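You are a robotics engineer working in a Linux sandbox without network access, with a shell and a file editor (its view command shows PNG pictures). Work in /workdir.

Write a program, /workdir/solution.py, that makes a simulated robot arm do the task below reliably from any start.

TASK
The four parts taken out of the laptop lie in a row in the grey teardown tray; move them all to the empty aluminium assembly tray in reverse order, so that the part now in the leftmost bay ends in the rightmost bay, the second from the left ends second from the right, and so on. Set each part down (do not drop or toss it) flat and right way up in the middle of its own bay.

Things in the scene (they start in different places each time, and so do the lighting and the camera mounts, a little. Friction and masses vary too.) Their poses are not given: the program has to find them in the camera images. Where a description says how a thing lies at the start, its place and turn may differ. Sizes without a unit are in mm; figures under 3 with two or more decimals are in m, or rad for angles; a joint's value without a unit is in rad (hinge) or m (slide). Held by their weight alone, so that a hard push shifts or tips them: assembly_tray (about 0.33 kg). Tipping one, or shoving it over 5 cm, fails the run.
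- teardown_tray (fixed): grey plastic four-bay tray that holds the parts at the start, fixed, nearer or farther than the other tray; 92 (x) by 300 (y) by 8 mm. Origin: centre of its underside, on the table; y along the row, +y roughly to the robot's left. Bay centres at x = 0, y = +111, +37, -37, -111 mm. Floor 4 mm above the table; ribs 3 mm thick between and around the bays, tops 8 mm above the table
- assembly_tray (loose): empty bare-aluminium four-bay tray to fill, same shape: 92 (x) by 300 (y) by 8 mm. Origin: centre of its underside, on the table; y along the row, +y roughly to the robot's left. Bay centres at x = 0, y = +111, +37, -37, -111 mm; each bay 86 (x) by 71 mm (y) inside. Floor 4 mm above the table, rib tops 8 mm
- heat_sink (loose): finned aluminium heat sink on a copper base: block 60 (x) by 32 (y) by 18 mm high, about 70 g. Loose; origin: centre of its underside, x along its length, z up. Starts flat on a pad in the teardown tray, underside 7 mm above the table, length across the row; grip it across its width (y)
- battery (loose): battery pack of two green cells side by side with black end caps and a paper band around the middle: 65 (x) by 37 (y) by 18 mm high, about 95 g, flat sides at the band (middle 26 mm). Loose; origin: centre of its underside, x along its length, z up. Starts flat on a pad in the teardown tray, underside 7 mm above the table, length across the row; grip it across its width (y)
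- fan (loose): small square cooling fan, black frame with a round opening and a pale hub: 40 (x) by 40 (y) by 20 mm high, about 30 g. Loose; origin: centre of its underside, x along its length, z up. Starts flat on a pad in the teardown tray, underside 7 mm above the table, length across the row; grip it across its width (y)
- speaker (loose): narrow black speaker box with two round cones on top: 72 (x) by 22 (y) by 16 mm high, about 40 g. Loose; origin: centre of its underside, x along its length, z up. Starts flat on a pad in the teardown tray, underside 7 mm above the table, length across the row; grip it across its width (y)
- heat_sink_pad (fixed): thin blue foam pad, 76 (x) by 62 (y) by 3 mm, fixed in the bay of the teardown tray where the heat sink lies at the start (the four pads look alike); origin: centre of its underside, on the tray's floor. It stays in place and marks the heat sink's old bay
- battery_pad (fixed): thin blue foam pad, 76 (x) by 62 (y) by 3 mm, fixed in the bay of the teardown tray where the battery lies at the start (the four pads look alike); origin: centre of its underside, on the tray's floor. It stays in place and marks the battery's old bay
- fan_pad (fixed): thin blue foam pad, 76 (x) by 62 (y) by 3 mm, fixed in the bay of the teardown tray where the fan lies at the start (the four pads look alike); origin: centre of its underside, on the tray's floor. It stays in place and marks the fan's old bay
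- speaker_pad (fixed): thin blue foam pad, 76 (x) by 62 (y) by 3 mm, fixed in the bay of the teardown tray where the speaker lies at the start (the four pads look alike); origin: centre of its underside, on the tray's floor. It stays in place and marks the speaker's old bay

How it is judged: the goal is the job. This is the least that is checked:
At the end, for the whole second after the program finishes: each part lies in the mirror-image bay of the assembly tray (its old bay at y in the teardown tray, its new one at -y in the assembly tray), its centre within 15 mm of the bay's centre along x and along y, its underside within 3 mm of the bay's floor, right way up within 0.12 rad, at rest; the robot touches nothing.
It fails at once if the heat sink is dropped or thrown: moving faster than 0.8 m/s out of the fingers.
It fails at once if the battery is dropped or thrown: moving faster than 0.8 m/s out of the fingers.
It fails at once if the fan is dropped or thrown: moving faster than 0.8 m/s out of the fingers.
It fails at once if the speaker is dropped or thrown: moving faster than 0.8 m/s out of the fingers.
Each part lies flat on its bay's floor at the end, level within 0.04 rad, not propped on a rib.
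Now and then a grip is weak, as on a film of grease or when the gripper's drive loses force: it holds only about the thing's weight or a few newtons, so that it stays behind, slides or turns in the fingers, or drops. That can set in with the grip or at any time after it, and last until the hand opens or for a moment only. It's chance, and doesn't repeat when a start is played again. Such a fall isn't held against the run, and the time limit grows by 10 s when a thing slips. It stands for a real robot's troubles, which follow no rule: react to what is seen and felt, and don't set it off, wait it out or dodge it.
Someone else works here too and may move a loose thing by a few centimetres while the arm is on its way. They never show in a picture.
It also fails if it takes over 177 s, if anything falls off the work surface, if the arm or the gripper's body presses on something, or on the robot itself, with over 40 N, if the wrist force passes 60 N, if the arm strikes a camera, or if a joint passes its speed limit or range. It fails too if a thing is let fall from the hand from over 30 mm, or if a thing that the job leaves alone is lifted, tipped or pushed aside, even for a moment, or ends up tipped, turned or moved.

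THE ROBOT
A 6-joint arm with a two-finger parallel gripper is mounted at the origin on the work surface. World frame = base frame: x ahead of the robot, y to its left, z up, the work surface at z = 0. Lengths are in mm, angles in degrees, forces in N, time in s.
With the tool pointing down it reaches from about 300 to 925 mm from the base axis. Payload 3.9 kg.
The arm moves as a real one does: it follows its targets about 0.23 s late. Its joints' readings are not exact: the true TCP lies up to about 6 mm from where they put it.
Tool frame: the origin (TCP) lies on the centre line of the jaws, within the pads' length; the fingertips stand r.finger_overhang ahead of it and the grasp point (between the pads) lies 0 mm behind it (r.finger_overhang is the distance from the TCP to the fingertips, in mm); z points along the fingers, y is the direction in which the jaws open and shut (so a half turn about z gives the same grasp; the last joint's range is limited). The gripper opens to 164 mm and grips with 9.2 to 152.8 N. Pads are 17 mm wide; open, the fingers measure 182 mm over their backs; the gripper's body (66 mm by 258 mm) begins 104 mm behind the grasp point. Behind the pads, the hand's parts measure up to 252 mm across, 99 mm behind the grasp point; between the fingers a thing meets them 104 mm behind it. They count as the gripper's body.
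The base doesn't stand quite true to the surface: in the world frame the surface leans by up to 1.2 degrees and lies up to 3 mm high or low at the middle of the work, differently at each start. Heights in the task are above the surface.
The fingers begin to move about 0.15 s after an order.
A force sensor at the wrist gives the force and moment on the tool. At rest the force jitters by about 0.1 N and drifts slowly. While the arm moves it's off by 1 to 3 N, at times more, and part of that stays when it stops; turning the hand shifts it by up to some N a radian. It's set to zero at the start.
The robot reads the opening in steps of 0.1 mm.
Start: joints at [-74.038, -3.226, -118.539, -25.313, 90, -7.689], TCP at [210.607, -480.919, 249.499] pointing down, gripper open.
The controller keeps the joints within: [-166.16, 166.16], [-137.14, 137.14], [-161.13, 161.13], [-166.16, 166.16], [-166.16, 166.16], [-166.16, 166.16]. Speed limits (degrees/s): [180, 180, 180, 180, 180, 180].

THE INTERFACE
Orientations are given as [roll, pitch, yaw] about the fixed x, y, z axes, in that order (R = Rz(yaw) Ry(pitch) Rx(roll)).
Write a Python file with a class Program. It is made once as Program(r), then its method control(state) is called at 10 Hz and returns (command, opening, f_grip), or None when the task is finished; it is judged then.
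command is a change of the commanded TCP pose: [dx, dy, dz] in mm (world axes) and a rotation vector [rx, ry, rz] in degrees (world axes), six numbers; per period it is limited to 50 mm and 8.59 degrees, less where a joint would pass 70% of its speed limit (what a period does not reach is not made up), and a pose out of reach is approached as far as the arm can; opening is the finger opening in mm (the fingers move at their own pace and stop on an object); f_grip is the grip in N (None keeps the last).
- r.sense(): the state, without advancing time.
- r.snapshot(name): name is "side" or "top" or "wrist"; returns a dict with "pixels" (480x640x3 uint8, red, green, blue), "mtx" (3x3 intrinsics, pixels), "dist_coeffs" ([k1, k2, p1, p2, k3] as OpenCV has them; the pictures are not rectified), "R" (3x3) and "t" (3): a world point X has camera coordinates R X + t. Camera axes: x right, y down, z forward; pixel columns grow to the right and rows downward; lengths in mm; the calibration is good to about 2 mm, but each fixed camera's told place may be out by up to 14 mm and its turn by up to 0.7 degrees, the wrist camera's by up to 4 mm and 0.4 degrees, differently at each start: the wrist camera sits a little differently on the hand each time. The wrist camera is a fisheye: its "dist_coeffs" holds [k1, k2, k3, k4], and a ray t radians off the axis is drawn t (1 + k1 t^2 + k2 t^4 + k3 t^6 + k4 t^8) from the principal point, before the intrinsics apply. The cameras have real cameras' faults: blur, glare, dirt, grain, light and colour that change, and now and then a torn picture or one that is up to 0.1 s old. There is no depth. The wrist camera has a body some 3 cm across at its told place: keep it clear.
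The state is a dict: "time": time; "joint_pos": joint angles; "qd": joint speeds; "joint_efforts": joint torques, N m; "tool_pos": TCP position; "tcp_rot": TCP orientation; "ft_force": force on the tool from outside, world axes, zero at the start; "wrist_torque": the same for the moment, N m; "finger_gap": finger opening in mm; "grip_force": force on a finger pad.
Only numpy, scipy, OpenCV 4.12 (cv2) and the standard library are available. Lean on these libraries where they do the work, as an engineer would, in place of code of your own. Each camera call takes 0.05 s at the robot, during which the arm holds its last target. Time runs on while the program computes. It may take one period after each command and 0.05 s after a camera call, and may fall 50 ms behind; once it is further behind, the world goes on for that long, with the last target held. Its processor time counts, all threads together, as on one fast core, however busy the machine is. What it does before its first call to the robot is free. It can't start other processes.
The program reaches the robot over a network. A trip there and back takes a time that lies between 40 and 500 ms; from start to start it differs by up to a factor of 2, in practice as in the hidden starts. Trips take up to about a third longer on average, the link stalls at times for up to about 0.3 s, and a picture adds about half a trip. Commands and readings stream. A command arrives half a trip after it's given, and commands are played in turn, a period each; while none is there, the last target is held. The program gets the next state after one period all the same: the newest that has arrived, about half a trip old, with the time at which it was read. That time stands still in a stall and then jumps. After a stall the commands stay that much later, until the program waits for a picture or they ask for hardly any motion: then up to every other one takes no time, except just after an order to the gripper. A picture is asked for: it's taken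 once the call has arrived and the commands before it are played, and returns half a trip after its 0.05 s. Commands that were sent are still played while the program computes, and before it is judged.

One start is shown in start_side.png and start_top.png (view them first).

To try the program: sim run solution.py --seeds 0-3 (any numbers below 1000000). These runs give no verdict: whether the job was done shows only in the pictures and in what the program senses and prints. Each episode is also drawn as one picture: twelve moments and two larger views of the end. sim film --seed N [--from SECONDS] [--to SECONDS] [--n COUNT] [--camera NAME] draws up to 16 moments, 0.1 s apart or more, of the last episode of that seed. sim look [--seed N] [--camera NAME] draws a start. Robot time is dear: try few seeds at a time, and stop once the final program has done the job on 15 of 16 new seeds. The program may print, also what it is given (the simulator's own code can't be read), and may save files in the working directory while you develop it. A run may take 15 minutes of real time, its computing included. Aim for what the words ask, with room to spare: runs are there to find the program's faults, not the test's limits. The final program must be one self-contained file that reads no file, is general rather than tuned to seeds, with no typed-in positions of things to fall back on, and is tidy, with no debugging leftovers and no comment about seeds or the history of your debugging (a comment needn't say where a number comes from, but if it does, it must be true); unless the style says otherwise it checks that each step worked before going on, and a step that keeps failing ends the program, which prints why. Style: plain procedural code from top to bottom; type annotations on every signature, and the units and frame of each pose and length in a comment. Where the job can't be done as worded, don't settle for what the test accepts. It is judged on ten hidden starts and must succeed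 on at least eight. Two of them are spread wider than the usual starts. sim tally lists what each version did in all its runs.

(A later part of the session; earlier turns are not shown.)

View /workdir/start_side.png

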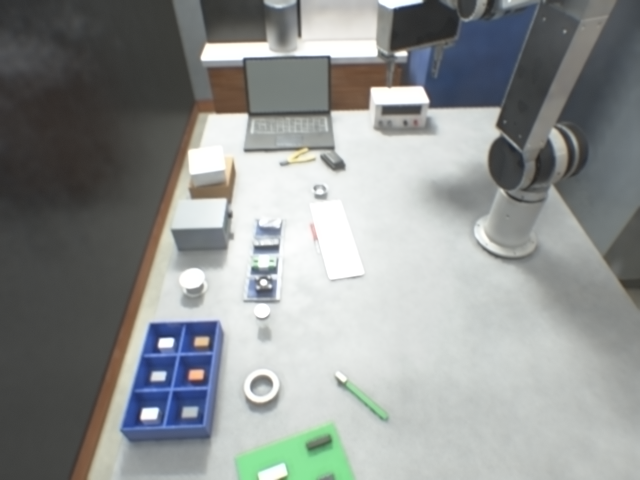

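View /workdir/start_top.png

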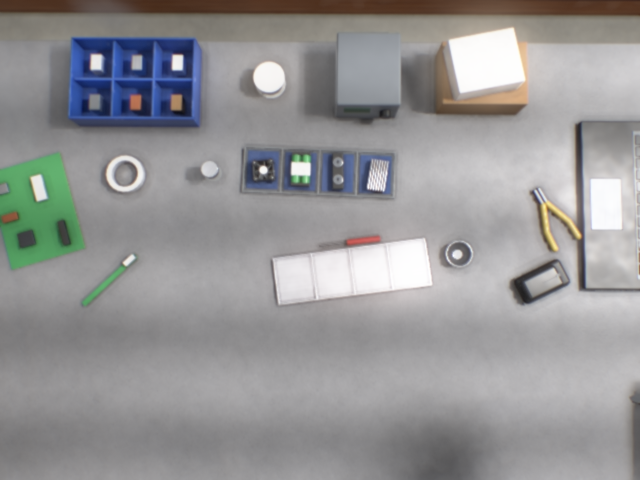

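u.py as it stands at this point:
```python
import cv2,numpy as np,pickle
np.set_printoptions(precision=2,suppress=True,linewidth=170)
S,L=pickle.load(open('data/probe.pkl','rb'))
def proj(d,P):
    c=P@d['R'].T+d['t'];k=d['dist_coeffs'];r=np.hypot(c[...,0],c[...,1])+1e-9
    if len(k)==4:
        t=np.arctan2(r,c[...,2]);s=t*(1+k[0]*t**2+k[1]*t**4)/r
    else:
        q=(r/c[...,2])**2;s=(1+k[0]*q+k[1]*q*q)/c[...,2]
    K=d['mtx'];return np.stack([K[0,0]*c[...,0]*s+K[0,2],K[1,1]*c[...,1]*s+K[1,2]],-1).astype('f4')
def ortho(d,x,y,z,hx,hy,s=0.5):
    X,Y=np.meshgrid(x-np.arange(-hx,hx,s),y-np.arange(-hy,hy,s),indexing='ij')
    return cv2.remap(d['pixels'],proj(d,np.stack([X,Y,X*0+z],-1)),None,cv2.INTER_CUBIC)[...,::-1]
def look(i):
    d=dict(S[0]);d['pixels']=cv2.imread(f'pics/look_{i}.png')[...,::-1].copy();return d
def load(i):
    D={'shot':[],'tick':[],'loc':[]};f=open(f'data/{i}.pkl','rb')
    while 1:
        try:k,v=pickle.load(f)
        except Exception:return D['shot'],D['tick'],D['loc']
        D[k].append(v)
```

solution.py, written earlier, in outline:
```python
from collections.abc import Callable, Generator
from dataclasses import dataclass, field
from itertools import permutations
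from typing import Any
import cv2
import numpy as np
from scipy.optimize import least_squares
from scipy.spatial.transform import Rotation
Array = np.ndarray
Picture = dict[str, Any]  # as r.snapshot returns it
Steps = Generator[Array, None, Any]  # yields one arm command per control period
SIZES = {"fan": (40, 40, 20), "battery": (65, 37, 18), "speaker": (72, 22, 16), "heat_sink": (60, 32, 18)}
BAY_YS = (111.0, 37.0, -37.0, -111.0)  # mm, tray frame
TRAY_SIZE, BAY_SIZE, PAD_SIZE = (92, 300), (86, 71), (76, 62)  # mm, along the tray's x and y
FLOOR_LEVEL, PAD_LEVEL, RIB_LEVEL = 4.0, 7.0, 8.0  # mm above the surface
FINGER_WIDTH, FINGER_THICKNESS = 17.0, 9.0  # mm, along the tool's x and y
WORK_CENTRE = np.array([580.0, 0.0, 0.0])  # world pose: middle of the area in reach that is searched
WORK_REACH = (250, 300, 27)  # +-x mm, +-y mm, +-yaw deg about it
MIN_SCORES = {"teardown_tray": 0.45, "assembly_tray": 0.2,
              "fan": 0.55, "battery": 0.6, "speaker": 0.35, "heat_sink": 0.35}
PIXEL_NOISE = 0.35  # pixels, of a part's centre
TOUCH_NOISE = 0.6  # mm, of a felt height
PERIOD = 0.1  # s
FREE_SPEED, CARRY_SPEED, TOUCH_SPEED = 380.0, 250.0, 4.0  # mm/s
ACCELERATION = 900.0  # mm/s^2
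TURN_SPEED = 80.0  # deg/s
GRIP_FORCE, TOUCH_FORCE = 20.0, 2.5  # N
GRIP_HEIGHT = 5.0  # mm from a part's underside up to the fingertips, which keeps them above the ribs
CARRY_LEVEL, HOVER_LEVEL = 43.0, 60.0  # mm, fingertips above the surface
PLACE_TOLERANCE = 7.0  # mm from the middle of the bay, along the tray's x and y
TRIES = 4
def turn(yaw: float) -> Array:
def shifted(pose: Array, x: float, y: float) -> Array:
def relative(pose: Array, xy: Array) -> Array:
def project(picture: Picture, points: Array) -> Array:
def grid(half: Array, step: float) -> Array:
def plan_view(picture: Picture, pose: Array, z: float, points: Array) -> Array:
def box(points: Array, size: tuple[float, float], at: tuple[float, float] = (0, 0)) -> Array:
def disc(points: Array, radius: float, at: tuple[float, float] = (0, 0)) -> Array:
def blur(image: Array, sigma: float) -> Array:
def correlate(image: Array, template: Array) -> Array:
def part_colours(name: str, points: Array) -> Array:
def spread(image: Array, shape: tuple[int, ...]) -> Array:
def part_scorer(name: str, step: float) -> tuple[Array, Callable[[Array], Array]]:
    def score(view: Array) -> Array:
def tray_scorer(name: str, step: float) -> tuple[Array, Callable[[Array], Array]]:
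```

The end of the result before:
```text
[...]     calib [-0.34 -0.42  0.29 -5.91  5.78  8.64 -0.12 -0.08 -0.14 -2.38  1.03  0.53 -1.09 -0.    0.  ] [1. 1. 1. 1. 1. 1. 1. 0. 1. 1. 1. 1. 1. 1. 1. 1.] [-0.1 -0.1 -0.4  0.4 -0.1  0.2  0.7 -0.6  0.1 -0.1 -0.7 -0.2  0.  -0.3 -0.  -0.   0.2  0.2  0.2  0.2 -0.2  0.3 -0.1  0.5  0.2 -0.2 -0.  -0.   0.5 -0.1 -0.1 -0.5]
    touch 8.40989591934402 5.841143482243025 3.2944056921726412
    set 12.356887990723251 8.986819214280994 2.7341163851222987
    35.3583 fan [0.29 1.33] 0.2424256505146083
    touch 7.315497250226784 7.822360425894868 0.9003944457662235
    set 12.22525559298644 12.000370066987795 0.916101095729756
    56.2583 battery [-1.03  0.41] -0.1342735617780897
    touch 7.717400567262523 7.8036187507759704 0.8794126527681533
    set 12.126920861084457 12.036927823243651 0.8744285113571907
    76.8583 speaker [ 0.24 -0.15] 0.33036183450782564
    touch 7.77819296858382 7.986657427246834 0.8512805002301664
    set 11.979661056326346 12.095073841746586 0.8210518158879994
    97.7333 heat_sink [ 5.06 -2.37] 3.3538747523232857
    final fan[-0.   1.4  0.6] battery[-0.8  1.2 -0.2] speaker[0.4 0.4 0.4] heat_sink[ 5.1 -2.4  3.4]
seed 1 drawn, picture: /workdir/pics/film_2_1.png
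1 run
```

```bash
cd /workdir; cat > show.py <<'E'
import sys
from u import *
import solution as s
def crop(d,pose,z,size,half=(60,60),st=.5,txt=''):
    pts=s.grid(half,st); c=np.r_[pose[:2],180]; v=s.plan_view(d,c,z,pts).astype('u1')[...,::-1].copy()
    for a,b in((1,1),(1,-1),(-1,-1),(-1,1)):
        k=(s.relative(c,s.shifted(pose,a*size[0]/2,b*size[1]/2)[:2])-pts[0,0])/st
        cv2.circle(v,tuple((k[::-1]*16).astype(int)),24,(0,0,255),-1,16,4)
    cv2.putText(v,txt,(2,12),0,.42,(0,0,255),1);return v
def mont(A,n,f='m.png'):
    A=A+[A[0]*0]*(-len(A)%n); cv2.imwrite(f,np.vstack([np.hstack(A[i:i+n]) for i in range(0,len(A),n)]))
if __name__=='__main__':
    Sh,T,Lo=load(sys.argv[1]);A=[]
    for idx,cam,n,g,z,re,(p,sc) in Lo[18:]:
        d=s.corrected(Sh[idx],Sh[idx]['fix'])
        if len(sys.argv)>2 and not float(sys.argv[2])<d['st']['time']<float(sys.argv[3]): continue
        print(idx,d['st']['time'],cam,n,p,p-g,re,round(sc,2))
        if n in s.SIZES:A.append(crop(d,p,z,s.SIZES[n],txt=f'{idx} {cam} {n} {sc:.2f}'))
    mont(A[:64],8)
E
python3 show.py 00605; python3 -c "
from u import *
Sh,T,Lo=load('00605')
for st,t,o,h in T:
  if 19<st['time']<34: print(st['time'],round(t[2],2),round(st['tool_pos'][2]-11,2),st['ft_force'],o,round(st['finger_gap'],1),round(st['grip_force'],1))
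I=[d['pixels'][...,::-1] for d in Sh if d['held']]
cv2.imwrite('m2.png',np.vstack([np.hstack(I[i:i+3]) for i in range(0,12,3)]))
"
```

View /workdir/m.png

View /workdir/m2.png

```text
1 6.6 wrist fan [666.32  89.17   0.29] [ 16.65 -12.43   0.  ] (34, 34, 8) 0.77
1 6.6 wrist battery [660.87  12.48  -2.2 ] [ 16.39 -12.41   0.  ] (34, 34, 8) 0.94
1 6.6 wrist speaker [651.53 -59.6    5.15] [ 17.56 -12.94   0.38] (34, 34, 8) 0.64
1 6.6 wrist heat_sink [ 638.64 -108.15   -4.16] [15.42 14.43  8.84] (34, 34, 8) 0.3
2 9.9083 wrist fan [661.73  90.59   0.21] [ 12.05 -11.02  -0.08] (34, 34, 8) 0.59
2 9.9083 wrist battery [656.78  13.69  -2.2 ] [ 12.3  -11.2    0.01] (34, 34, 8) 0.86
2 9.9083 wrist speaker [647.   -58.83   4.54] [ 13.04 -12.17  -0.23] (34, 34, 8) 0.7
2 9.9083 wrist heat_sink [ 637.46 -135.59  -12.45] [ 14.23 -13.01   0.56] (34, 34, 8) 0.56
3 13.2833 wrist fan [659.53  85.28   1.94] [  9.86 -16.33   1.66] (34, 34, 8) 0.77
3 13.2833 wrist battery [654.79   8.65  -1.92] [ 10.31 -16.23   0.29] (34, 34, 8) 0.95
3 13.2833 wrist speaker [644.62 -63.49   5.32] [ 10.65 -16.83   0.56] (34, 34, 8) 0.61
3 13.2833 wrist heat_sink [ 635.26 -140.78  -13.55] [ 12.04 -18.19  -0.55] (34, 34, 8) 0.58
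0 0.325 top teardown_tray [653.27 -26.22  -5.35] [ 14.19 -15.07   0.37] (34, 34, 1.5) 0.72
0 0.325 top assembly_tray [475.79 -26.17   1.88] [ 12.49 -16.08   0.26] (34, 34, 1.5) 0.52
4 16.5917 wrist fan [663.16  87.66  -0.2 ] [-0.15 -0.16 -0.48] (30, 30, 24) 0.79
8 35.8917 top assembly_tray [475.76 -26.17   1.87] [-0.03  0.   -0.  ] (60, 60, 15) 0.5
8 35.8917 top fan [ 479.64 -135.78    2.12] [-0.26  1.01  0.23] (36, 36, 24) 0.84
8 35.8917 top battery [658.13  10.36  -1.93] [-0.06 -0.24  0.28] (36, 36, 24) 0.98
8 35.8917 top speaker [647.88 -61.84   5.07] [-0.29  0.16  0.31] (36, 36, 24) 0.76
8 35.8917 top heat_sink [ 637.35 -138.51  -12.87] [-0.88  0.8   0.13] (36, 36, 24) 0.54
9 38.8667 wrist battery [658.04  10.24  -3.92] [-0.09 -0.12 -1.99] (30, 30, 24) 0.91
13 56.8083 top assembly_tray [476.83 -26.44   2.  ] [ 1.06 -0.27  0.13] (60, 60, 15) 0.51
13 56.8083 top fan [ 480.73 -136.02    3.03] [ 1.1  -0.24  0.91] (36, 36, 24) 0.88
13 56.8083 top battery [477.08 -63.05   1.87] [-0.23  0.14 -0.01] (36, 36, 24) 0.82
13 56.8083 top speaker [647.99 -61.89   5.13] [ 0.12 -0.04  0.05] (36, 36, 24) 0.79
13 56.8083 top heat_sink [ 638.17 -138.84  -13.24] [ 0.82 -0.33 -0.36] (36, 36, 24) 0.61
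14 59.8917 wrist speaker [647.93 -61.27   2.56] [-0.07  0.61 -2.57] (30, 30, 24) 0.47
18 77.35 top assembly_tray [476.85 -26.42   2.  ] [ 0.02  0.02 -0.01] (60, 60, 15) 0.49
18 77.35 top fan [ 480.72 -136.01    3.12] [-0.01  0.01  0.1 ] (36, 36, 24) 0.89
18 77.35 top battery [477.07 -62.58   2.15] [-0.01  0.47  0.28] (36, 36, 24) 0.87
18 77.35 top speaker [475.81  10.42   2.33] [-0.25  0.24  0.32] (36, 36, 24) 0.62
18 77.35 top heat_sink [ 638.3  -139.1   -12.81] [ 0.13 -0.26  0.42] (36, 36, 24) 0.63
19 80.325 wrist heat_sink [ 639.03 -138.97  -13.32] [ 0.73  0.12 -0.5 ] (30, 30, 24) 0.29
23 98.2417 top assembly_tray [476.93 -26.44   1.98] [ 0.08 -0.02 -0.02] (60, 60, 15) 0.48
23 98.2417 top fan [ 480.68 -135.95    2.53] [-0.04  0.06 -0.59] (36, 36, 24) 0.89
23 98.2417 top battery [477.33 -62.29   1.74] [ 0.26  0.28 -0.41] (36, 36, 24) 0.87
23 98.2417 top speaker [476.03  10.96   2.42] [0.22 0.54 0.09] (36, 36, 24) 0.71
23 98.2417 top heat_sink [478.24  82.3    5.33] [ 4.74 -1.57  3.37] (36, 36, 24) 0.69
19.0917 15.28 16.4 [ 0.56  0.57 -0.02] 54.0 54.0 0.0
19.1833 14.88 16.36 [0.46 0.54 0.01] 54.0 54.0 0.0
19.2917 14.48 16.39 [ 0.63  0.63 -0.06] 54.0 54.0 0.0
19.3833 14.08 16.31 [0.57 0.59 0.04] 54.0 54.0 0.0
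19.475 13.68 16.3 [0.61 0.58 0.03] 54.0 54.0 0.0
19.5917 13.28 16.03 [0.49 0.42 0.03] 54.0 54.0 0.0
19.7 12.88 15.68 [0.23 0.4  0.21] 54.0 54.0 0.0
19.775 12.48 15.35 [ 0.52  0.33 -0.1 ] 54.0 54.0 0.0
19.875 12.08 14.97 [ 0.46  0.5  -0.07] 54.0 54.0 0.0
19.9833 11.68 14.55 [0.19 0.55 0.05] 54.0 54.0 0.0
20.0917 11.28 14.15 [ 0.21  0.63 -0.17] 54.0 54.0 0.0
20.175 10.88 13.83 [0.24 0.76 0.12] 54.0 54.0 0.0
20.2667 10.48 13.43 [ 0.44  0.8  -0.19] 54.0 54.0 0.0
20.3917 10.08 12.95 [ 0.41  0.66 -0.06] 54.0 54.0 0.0
20.4917 9.68 12.54 [ 0.41  0.69 -0.24] 54.0 54.0 0.0
20.5667 9.28 12.24 [ 0.41  0.52 -0.06] 54.0 54.0 0.0
20.6833 8.88 11.78 [0.37 0.42 0.23] 54.0 54.0 0.0
20.775 8.48 11.41 [0.3  0.52 0.21] 54.0 54.0 0.0
20.8917 8.08 10.94 [0.17 0.21 0.  ] 54.0 54.0 0.0
20.975 7.68 10.62 [0.4  0.55 0.12] 54.0 54.0 0.0
21.0917 7.28 10.15 [0.42 0.43 0.1 ] 54.0 54.0 0.0
21.1917 6.88 9.73 [ 0.57  0.56 -0.09] 54.0 54.0 0.0
21.2833 6.48 9.37 [ 0.6   0.64 -0.08] 54.0 54.0 0.0
21.3917 6.08 8.94 [0.32 0.62 0.15] 54.0 54.0 0.0
21.475 5.68 8.63 [0.47 0.79 0.18] 54.0 54.0 0.0
21.5917 8.41 8.41 [-5.79  0.09  9.3 ] 54.0 54.0 4.5
21.675 10.38 8.31 [-10.11  -0.36  14.92] 54.0 54.0 7.3
21.7833 12.36 8.28 [-15.36  -0.86  21.99] 54.0 54.0 10.8
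21.8833 12.36 8.16 [-20.36  -1.35  28.66] 54.0 54.0 14.0
21.9833 12.36 8.13 [-25.37  -2.12  35.08] 54.0 54.0 17.2
22.0833 12.36 8.09 [-25.4   -2.2   35.25] 54.0 54.0 17.4
22.1667 12.36 8.35 [-10.63  -0.57  16.81] 54.0 54.0 8.2
22.2917 12.36 8.72 [ 0.43  0.85 -0.1 ] 54.0 54.0 0.0
22.375 12.36 9.6 [0.18 0.69 0.12] 54.0 54.0 0.0
22.5 12.36 11.13 [0.17 0.76 0.42] 54.0 54.0 0.0
22.5917 12.36 11.85 [0.54 1.16 0.54] 28.0 54.0 0.0
22.6917 12.36 12.18 [0.43 0.88 0.38] 28.0 54.0 0.0
22.7917 12.36 12.38 [0.42 1.05 0.24] 28.0 54.0 0.0
22.875 12.36 12.52 [0.44 1.11 0.33] 28.0 54.0 0.0
22.9917 12.36 12.57 [0.48 1.11 0.25] 28.0 54.0 0.0
23.075 12.36 12.56 [0.38 1.28 0.32] 28.0 54.0 0.0
23.1833 12.36 12.58 [0.32 1.09 0.28] 28.0 43.7 0.0
23.3 12.36 12.6 [0.42 1.18 0.17] 28.0 39.8 20.0
23.3917 12.36 12.6 [0.41 1.07 0.19] 28.0 39.8 20.0
23.4833 15.32 12.57 [0.39 1.1  0.3 ] 28.0 39.8 20.0
23.5917 23.07 12.58 [0.36 1.13 0.25] 28.0 39.8 20.0
23.675 32.65 12.61 [0.37 1.09 0.25] 28.0 39.8 20.0
23.7833 40.4 12.6 [0.47 1.21 0.19] 28.0 39.8 20.0
23.8917 43.36 12.57 [0.69 1.14 0.21] 28.0 39.8 20.0
23.9917 43.36 13.08 [ 0.64  1.65 -0.51] 28.0 39.8 20.0
24.0833 43.36 15.42 [ 0.14  0.79 -1.23] 28.0 39.8 20.0
24.15 43.35 18.72 [-0.07  1.15 -0.4 ] 28.0 39.8 20.0
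24.2917 43.34 29.1 [1.19 0.86 0.19] 28.0 39.8 20.0
24.3667 43.32 34.54 [ 0.51  0.78 -0.17] 28.0 39.8 20.0
24.475 43.3 39.88 [0.63 0.86 0.01] 28.0 39.8 20.0
24.5917 43.27 42.36 [ 0.2   1.11 -0.66] 28.0 39.8 20.0
24.6917 43.25 43.71 [ 1.34  1.85 -0.01] 28.0 39.8 20.0
24.7917 43.22 43.55 [ 1.31  1.64 -0.82] 28.0 39.8 20.0
24.8917 43.19 43.57 [ 1.32  1.58 -0.67] 28.0 39.8 20.0
24.9583 43.16 43.56 [ 1.22  1.27 -1.34] 28.0 39.8 20.0
25.0917 43.13 43.62 [1.7  1.72 0.48] 28.0 39.8 20.0
25.1917 43.1 43.58 [ 1.44  1.09 -0.13] 28.0 39.8 20.0
25.2833 43.07 43.58 [0.96 1.24 0.07] 28.0 39.8 20.0
25.3833 43.05 43.61 [-0.21  1.98 -0.55] 28.0 39.8 20.0
25.4917 43.03 43.61 [ 0.77  0.48 -1.04] 28.0 39.8 20.0
25.6 43.01 43.56 [ 0.28  0.58 -0.43] 28.0 39.8 20.0
25.6917 43.0 43.54 [ 0.93  0.87 -0.58] 28.0 39.8 20.0
25.7917 42.99 43.5 [-0.42  0.69 -1.51] 28.0 39.8 20.0
25.8917 42.99 43.5 [ 0.74  1.35 -0.88] 28.0 39.8 20.0
25.9917 42.99 43.46 [-0.75  0.22  0.07] 28.0 39.8 20.0
26.0833 42.99 43.45 [ 1.52  0.87 -0.16] 28.0 39.8 20.0
26.1917 42.99 43.41 [ 0.19  0.4  -0.43] 28.0 39.8 20.0
26.2917 42.99 43.36 [ 0.21  0.18 -0.56] 28.0 39.8 20.0
26.3833 42.99 43.32 [-0.42  0.39 -0.56] 28.0 39.8 20.0
26.4917 42.99 43.31 [-0.03  0.6  -0.81] 28.0 39.8 19.9
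26.575 42.99 43.25 [ 0.23  0.6  -0.64] 28.0 39.8 20.0
26.7 41.74 43.27 [ 0.3   0.78 -0.19] 28.0 39.8 20.0
28.35 38.25 43.23 [ 0.52  0.78 -0.22] 28.0 39.8 20.0
28.4417 33.2 43.24 [ 0.61  0.72 -0.21] 28.0 39.8 20.0
28.55 27.6 43.24 [ 0.45  0.68 -0.27] 28.0 39.8 20.0
28.65 22.56 43.25 [ 0.26  0.65 -0.29] 28.0 39.8 20.0
28.7417 19.07 43.42 [0.45 0.82 0.02] 28.0 39.8 20.0
28.85 17.82 42.32 [0.48 0.72 0.16] 28.0 39.8 20.0
28.95 17.82 39.51 [0.33 1.12 0.06] 28.0 39.8 20.0
29.0417 17.82 35.68 [ 0.96  1.14 -0.21] 28.0 39.8 20.0
29.1583 17.82 29.95 [ 0.47  1.26 -0.54] 28.0 39.8 20.0
29.2417 17.82 25.96 [-0.03  1.27 -0.7 ] 28.0 39.8 20.0
29.35 17.82 21.93 [ 0.24  0.8  -0.39] 28.0 39.8 20.0
29.4167 17.82 20.31 [ 0.44  1.07 -0.51] 28.0 39.8 20.0
29.5083 17.82 19.11 [ 0.41  1.04 -0.31] 28.0 39.8 20.0
29.65 17.82 18.42 [ 0.57  0.88 -0.09] 28.0 39.8 20.0
29.75 17.82 18.28 [0.48 0.87 0.09] 28.0 39.8 19.9
29.8417 17.42 18.2 [ 0.47  0.76 -0.  ] 28.0 39.8 20.0
29.95 17.02 18.16 [ 0.56  0.91 -0.07] 28.0 39.8 20.0
30.05 16.62 18.13 [0.38 0.81 0.03] 28.0 39.8 20.0
30.1333 16.22 18.11 [ 0.43  0.85 -0.1 ] 28.0 39.8 20.0
30.2083 15.82 18.11 [ 0.41  0.89 -0.07] 28.0 39.8 19.9
30.35 15.42 18.01 [0.49 0.87 0.09] 28.0 39.8 20.0
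30.45 15.02 17.8 [ 0.66  1.04 -0.05] 28.0 39.8 20.0
30.55 14.62 17.44 [ 0.55  1.12 -0.04] 28.0 39.8 20.0
30.6417 14.22 17.09 [0.46 1.11 0.03] 28.0 39.8 20.0
30.7333 13.82 16.74 [ 0.42  1.26 -0.15] 28.0 39.8 20.0
30.8417 13.42 16.33 [ 0.58  1.08 -0.05] 28.0 39.8 20.0
30.9417 13.02 15.92 [ 0.65  1.01 -0.37] 28.0 39.8 20.0
31.0333 12.62 15.56 [ 0.52  0.95 -0.22] 28.0 39.8 20.0
31.1583 12.22 15.04 [ 0.41  0.97 -0.31] 28.0 39.8 20.0
31.2583 11.82 14.63 [ 0.42  0.98 -0.  ] 28.0 39.8 20.0
31.3583 11.42 14.25 [0.41 0.77 0.01] 28.0 39.8 20.0
31.45 11.02 13.91 [0.18 0.74 0.07] 28.0 39.8 20.0
31.55 10.62 13.48 [ 0.34  0.73 -0.08] 28.0 39.8 20.0
31.65 10.22 13.08 [ 0.19  0.8  -0.04] 28.0 39.8 20.0
31.75 9.82 12.69 [ 0.13  0.77 -0.09] 28.0 39.8 20.0
31.8417 12.36 12.36 [-0.92  1.43  3.04] 28.0 39.8 19.9
31.9417 12.36 12.31 [-1.23  1.94  6.82] 28.0 39.8 20.0
32.0333 12.36 12.29 [-1.79  2.06 10.84] 28.0 39.8 20.0
32.1417 12.36 12.27 [-3.13  2.68 15.87] 28.0 39.8 20.0
32.2583 12.36 12.23 [-4.52  3.22 20.93] 49.0 39.8 20.0
32.35 12.36 12.24 [-0.89  1.72 13.83] 49.0 39.8 20.0
32.4417 12.36 12.3 [1.61 0.49 6.98] 49.0 39.8 20.0
32.55 12.36 12.32 [0.89 0.43 4.46] 49.0 39.8 20.0
32.65 12.36 12.33 [1.   0.29 3.92] 49.0 39.8 20.0
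32.7417 12.36 12.37 [0.76 0.46 3.  ] 49.0 40.1 4.3
32.8417 12.36 12.09 [0.01 1.   0.12] 49.0 47.3 0.0
32.9583 15.76 12.28 [0.13 0.96 0.28] 49.0 48.8 0.0
33.0083 25.07 12.34 [-0.02  0.99  0.37] 49.0 49.0 0.0
33.15 37.78 12.47 [0.04 0.87 0.27] 49.0 49.0 0.0
33.25 50.49 12.53 [0.11 0.78 0.33] 49.0 49.0 0.0
33.35 59.79 12.55 [-0.    0.85  0.07] 49.0 49.0 0.0
33.4583 63.19 13.26 [ 0.36  0.9  -0.36] 49.0 49.0 0.0
33.55 64.0 15.89 [-0.63  1.59 -1.22] 49.0 49.0 0.0
33.65 66.33 23.04 [ 0.76  1.3  -0.34] 49.0 49.0 0.0
33.75 69.9 33.08 [ 0.34  1.12 -0.57] 49.0 49.0 0.0
33.8583 74.27 44.91 [0.66 1.26 0.51] 49.0 49.0 0.0
33.95 78.92 53.2 [0.62 0.19 0.41] 49.0 49.0 0.0
```

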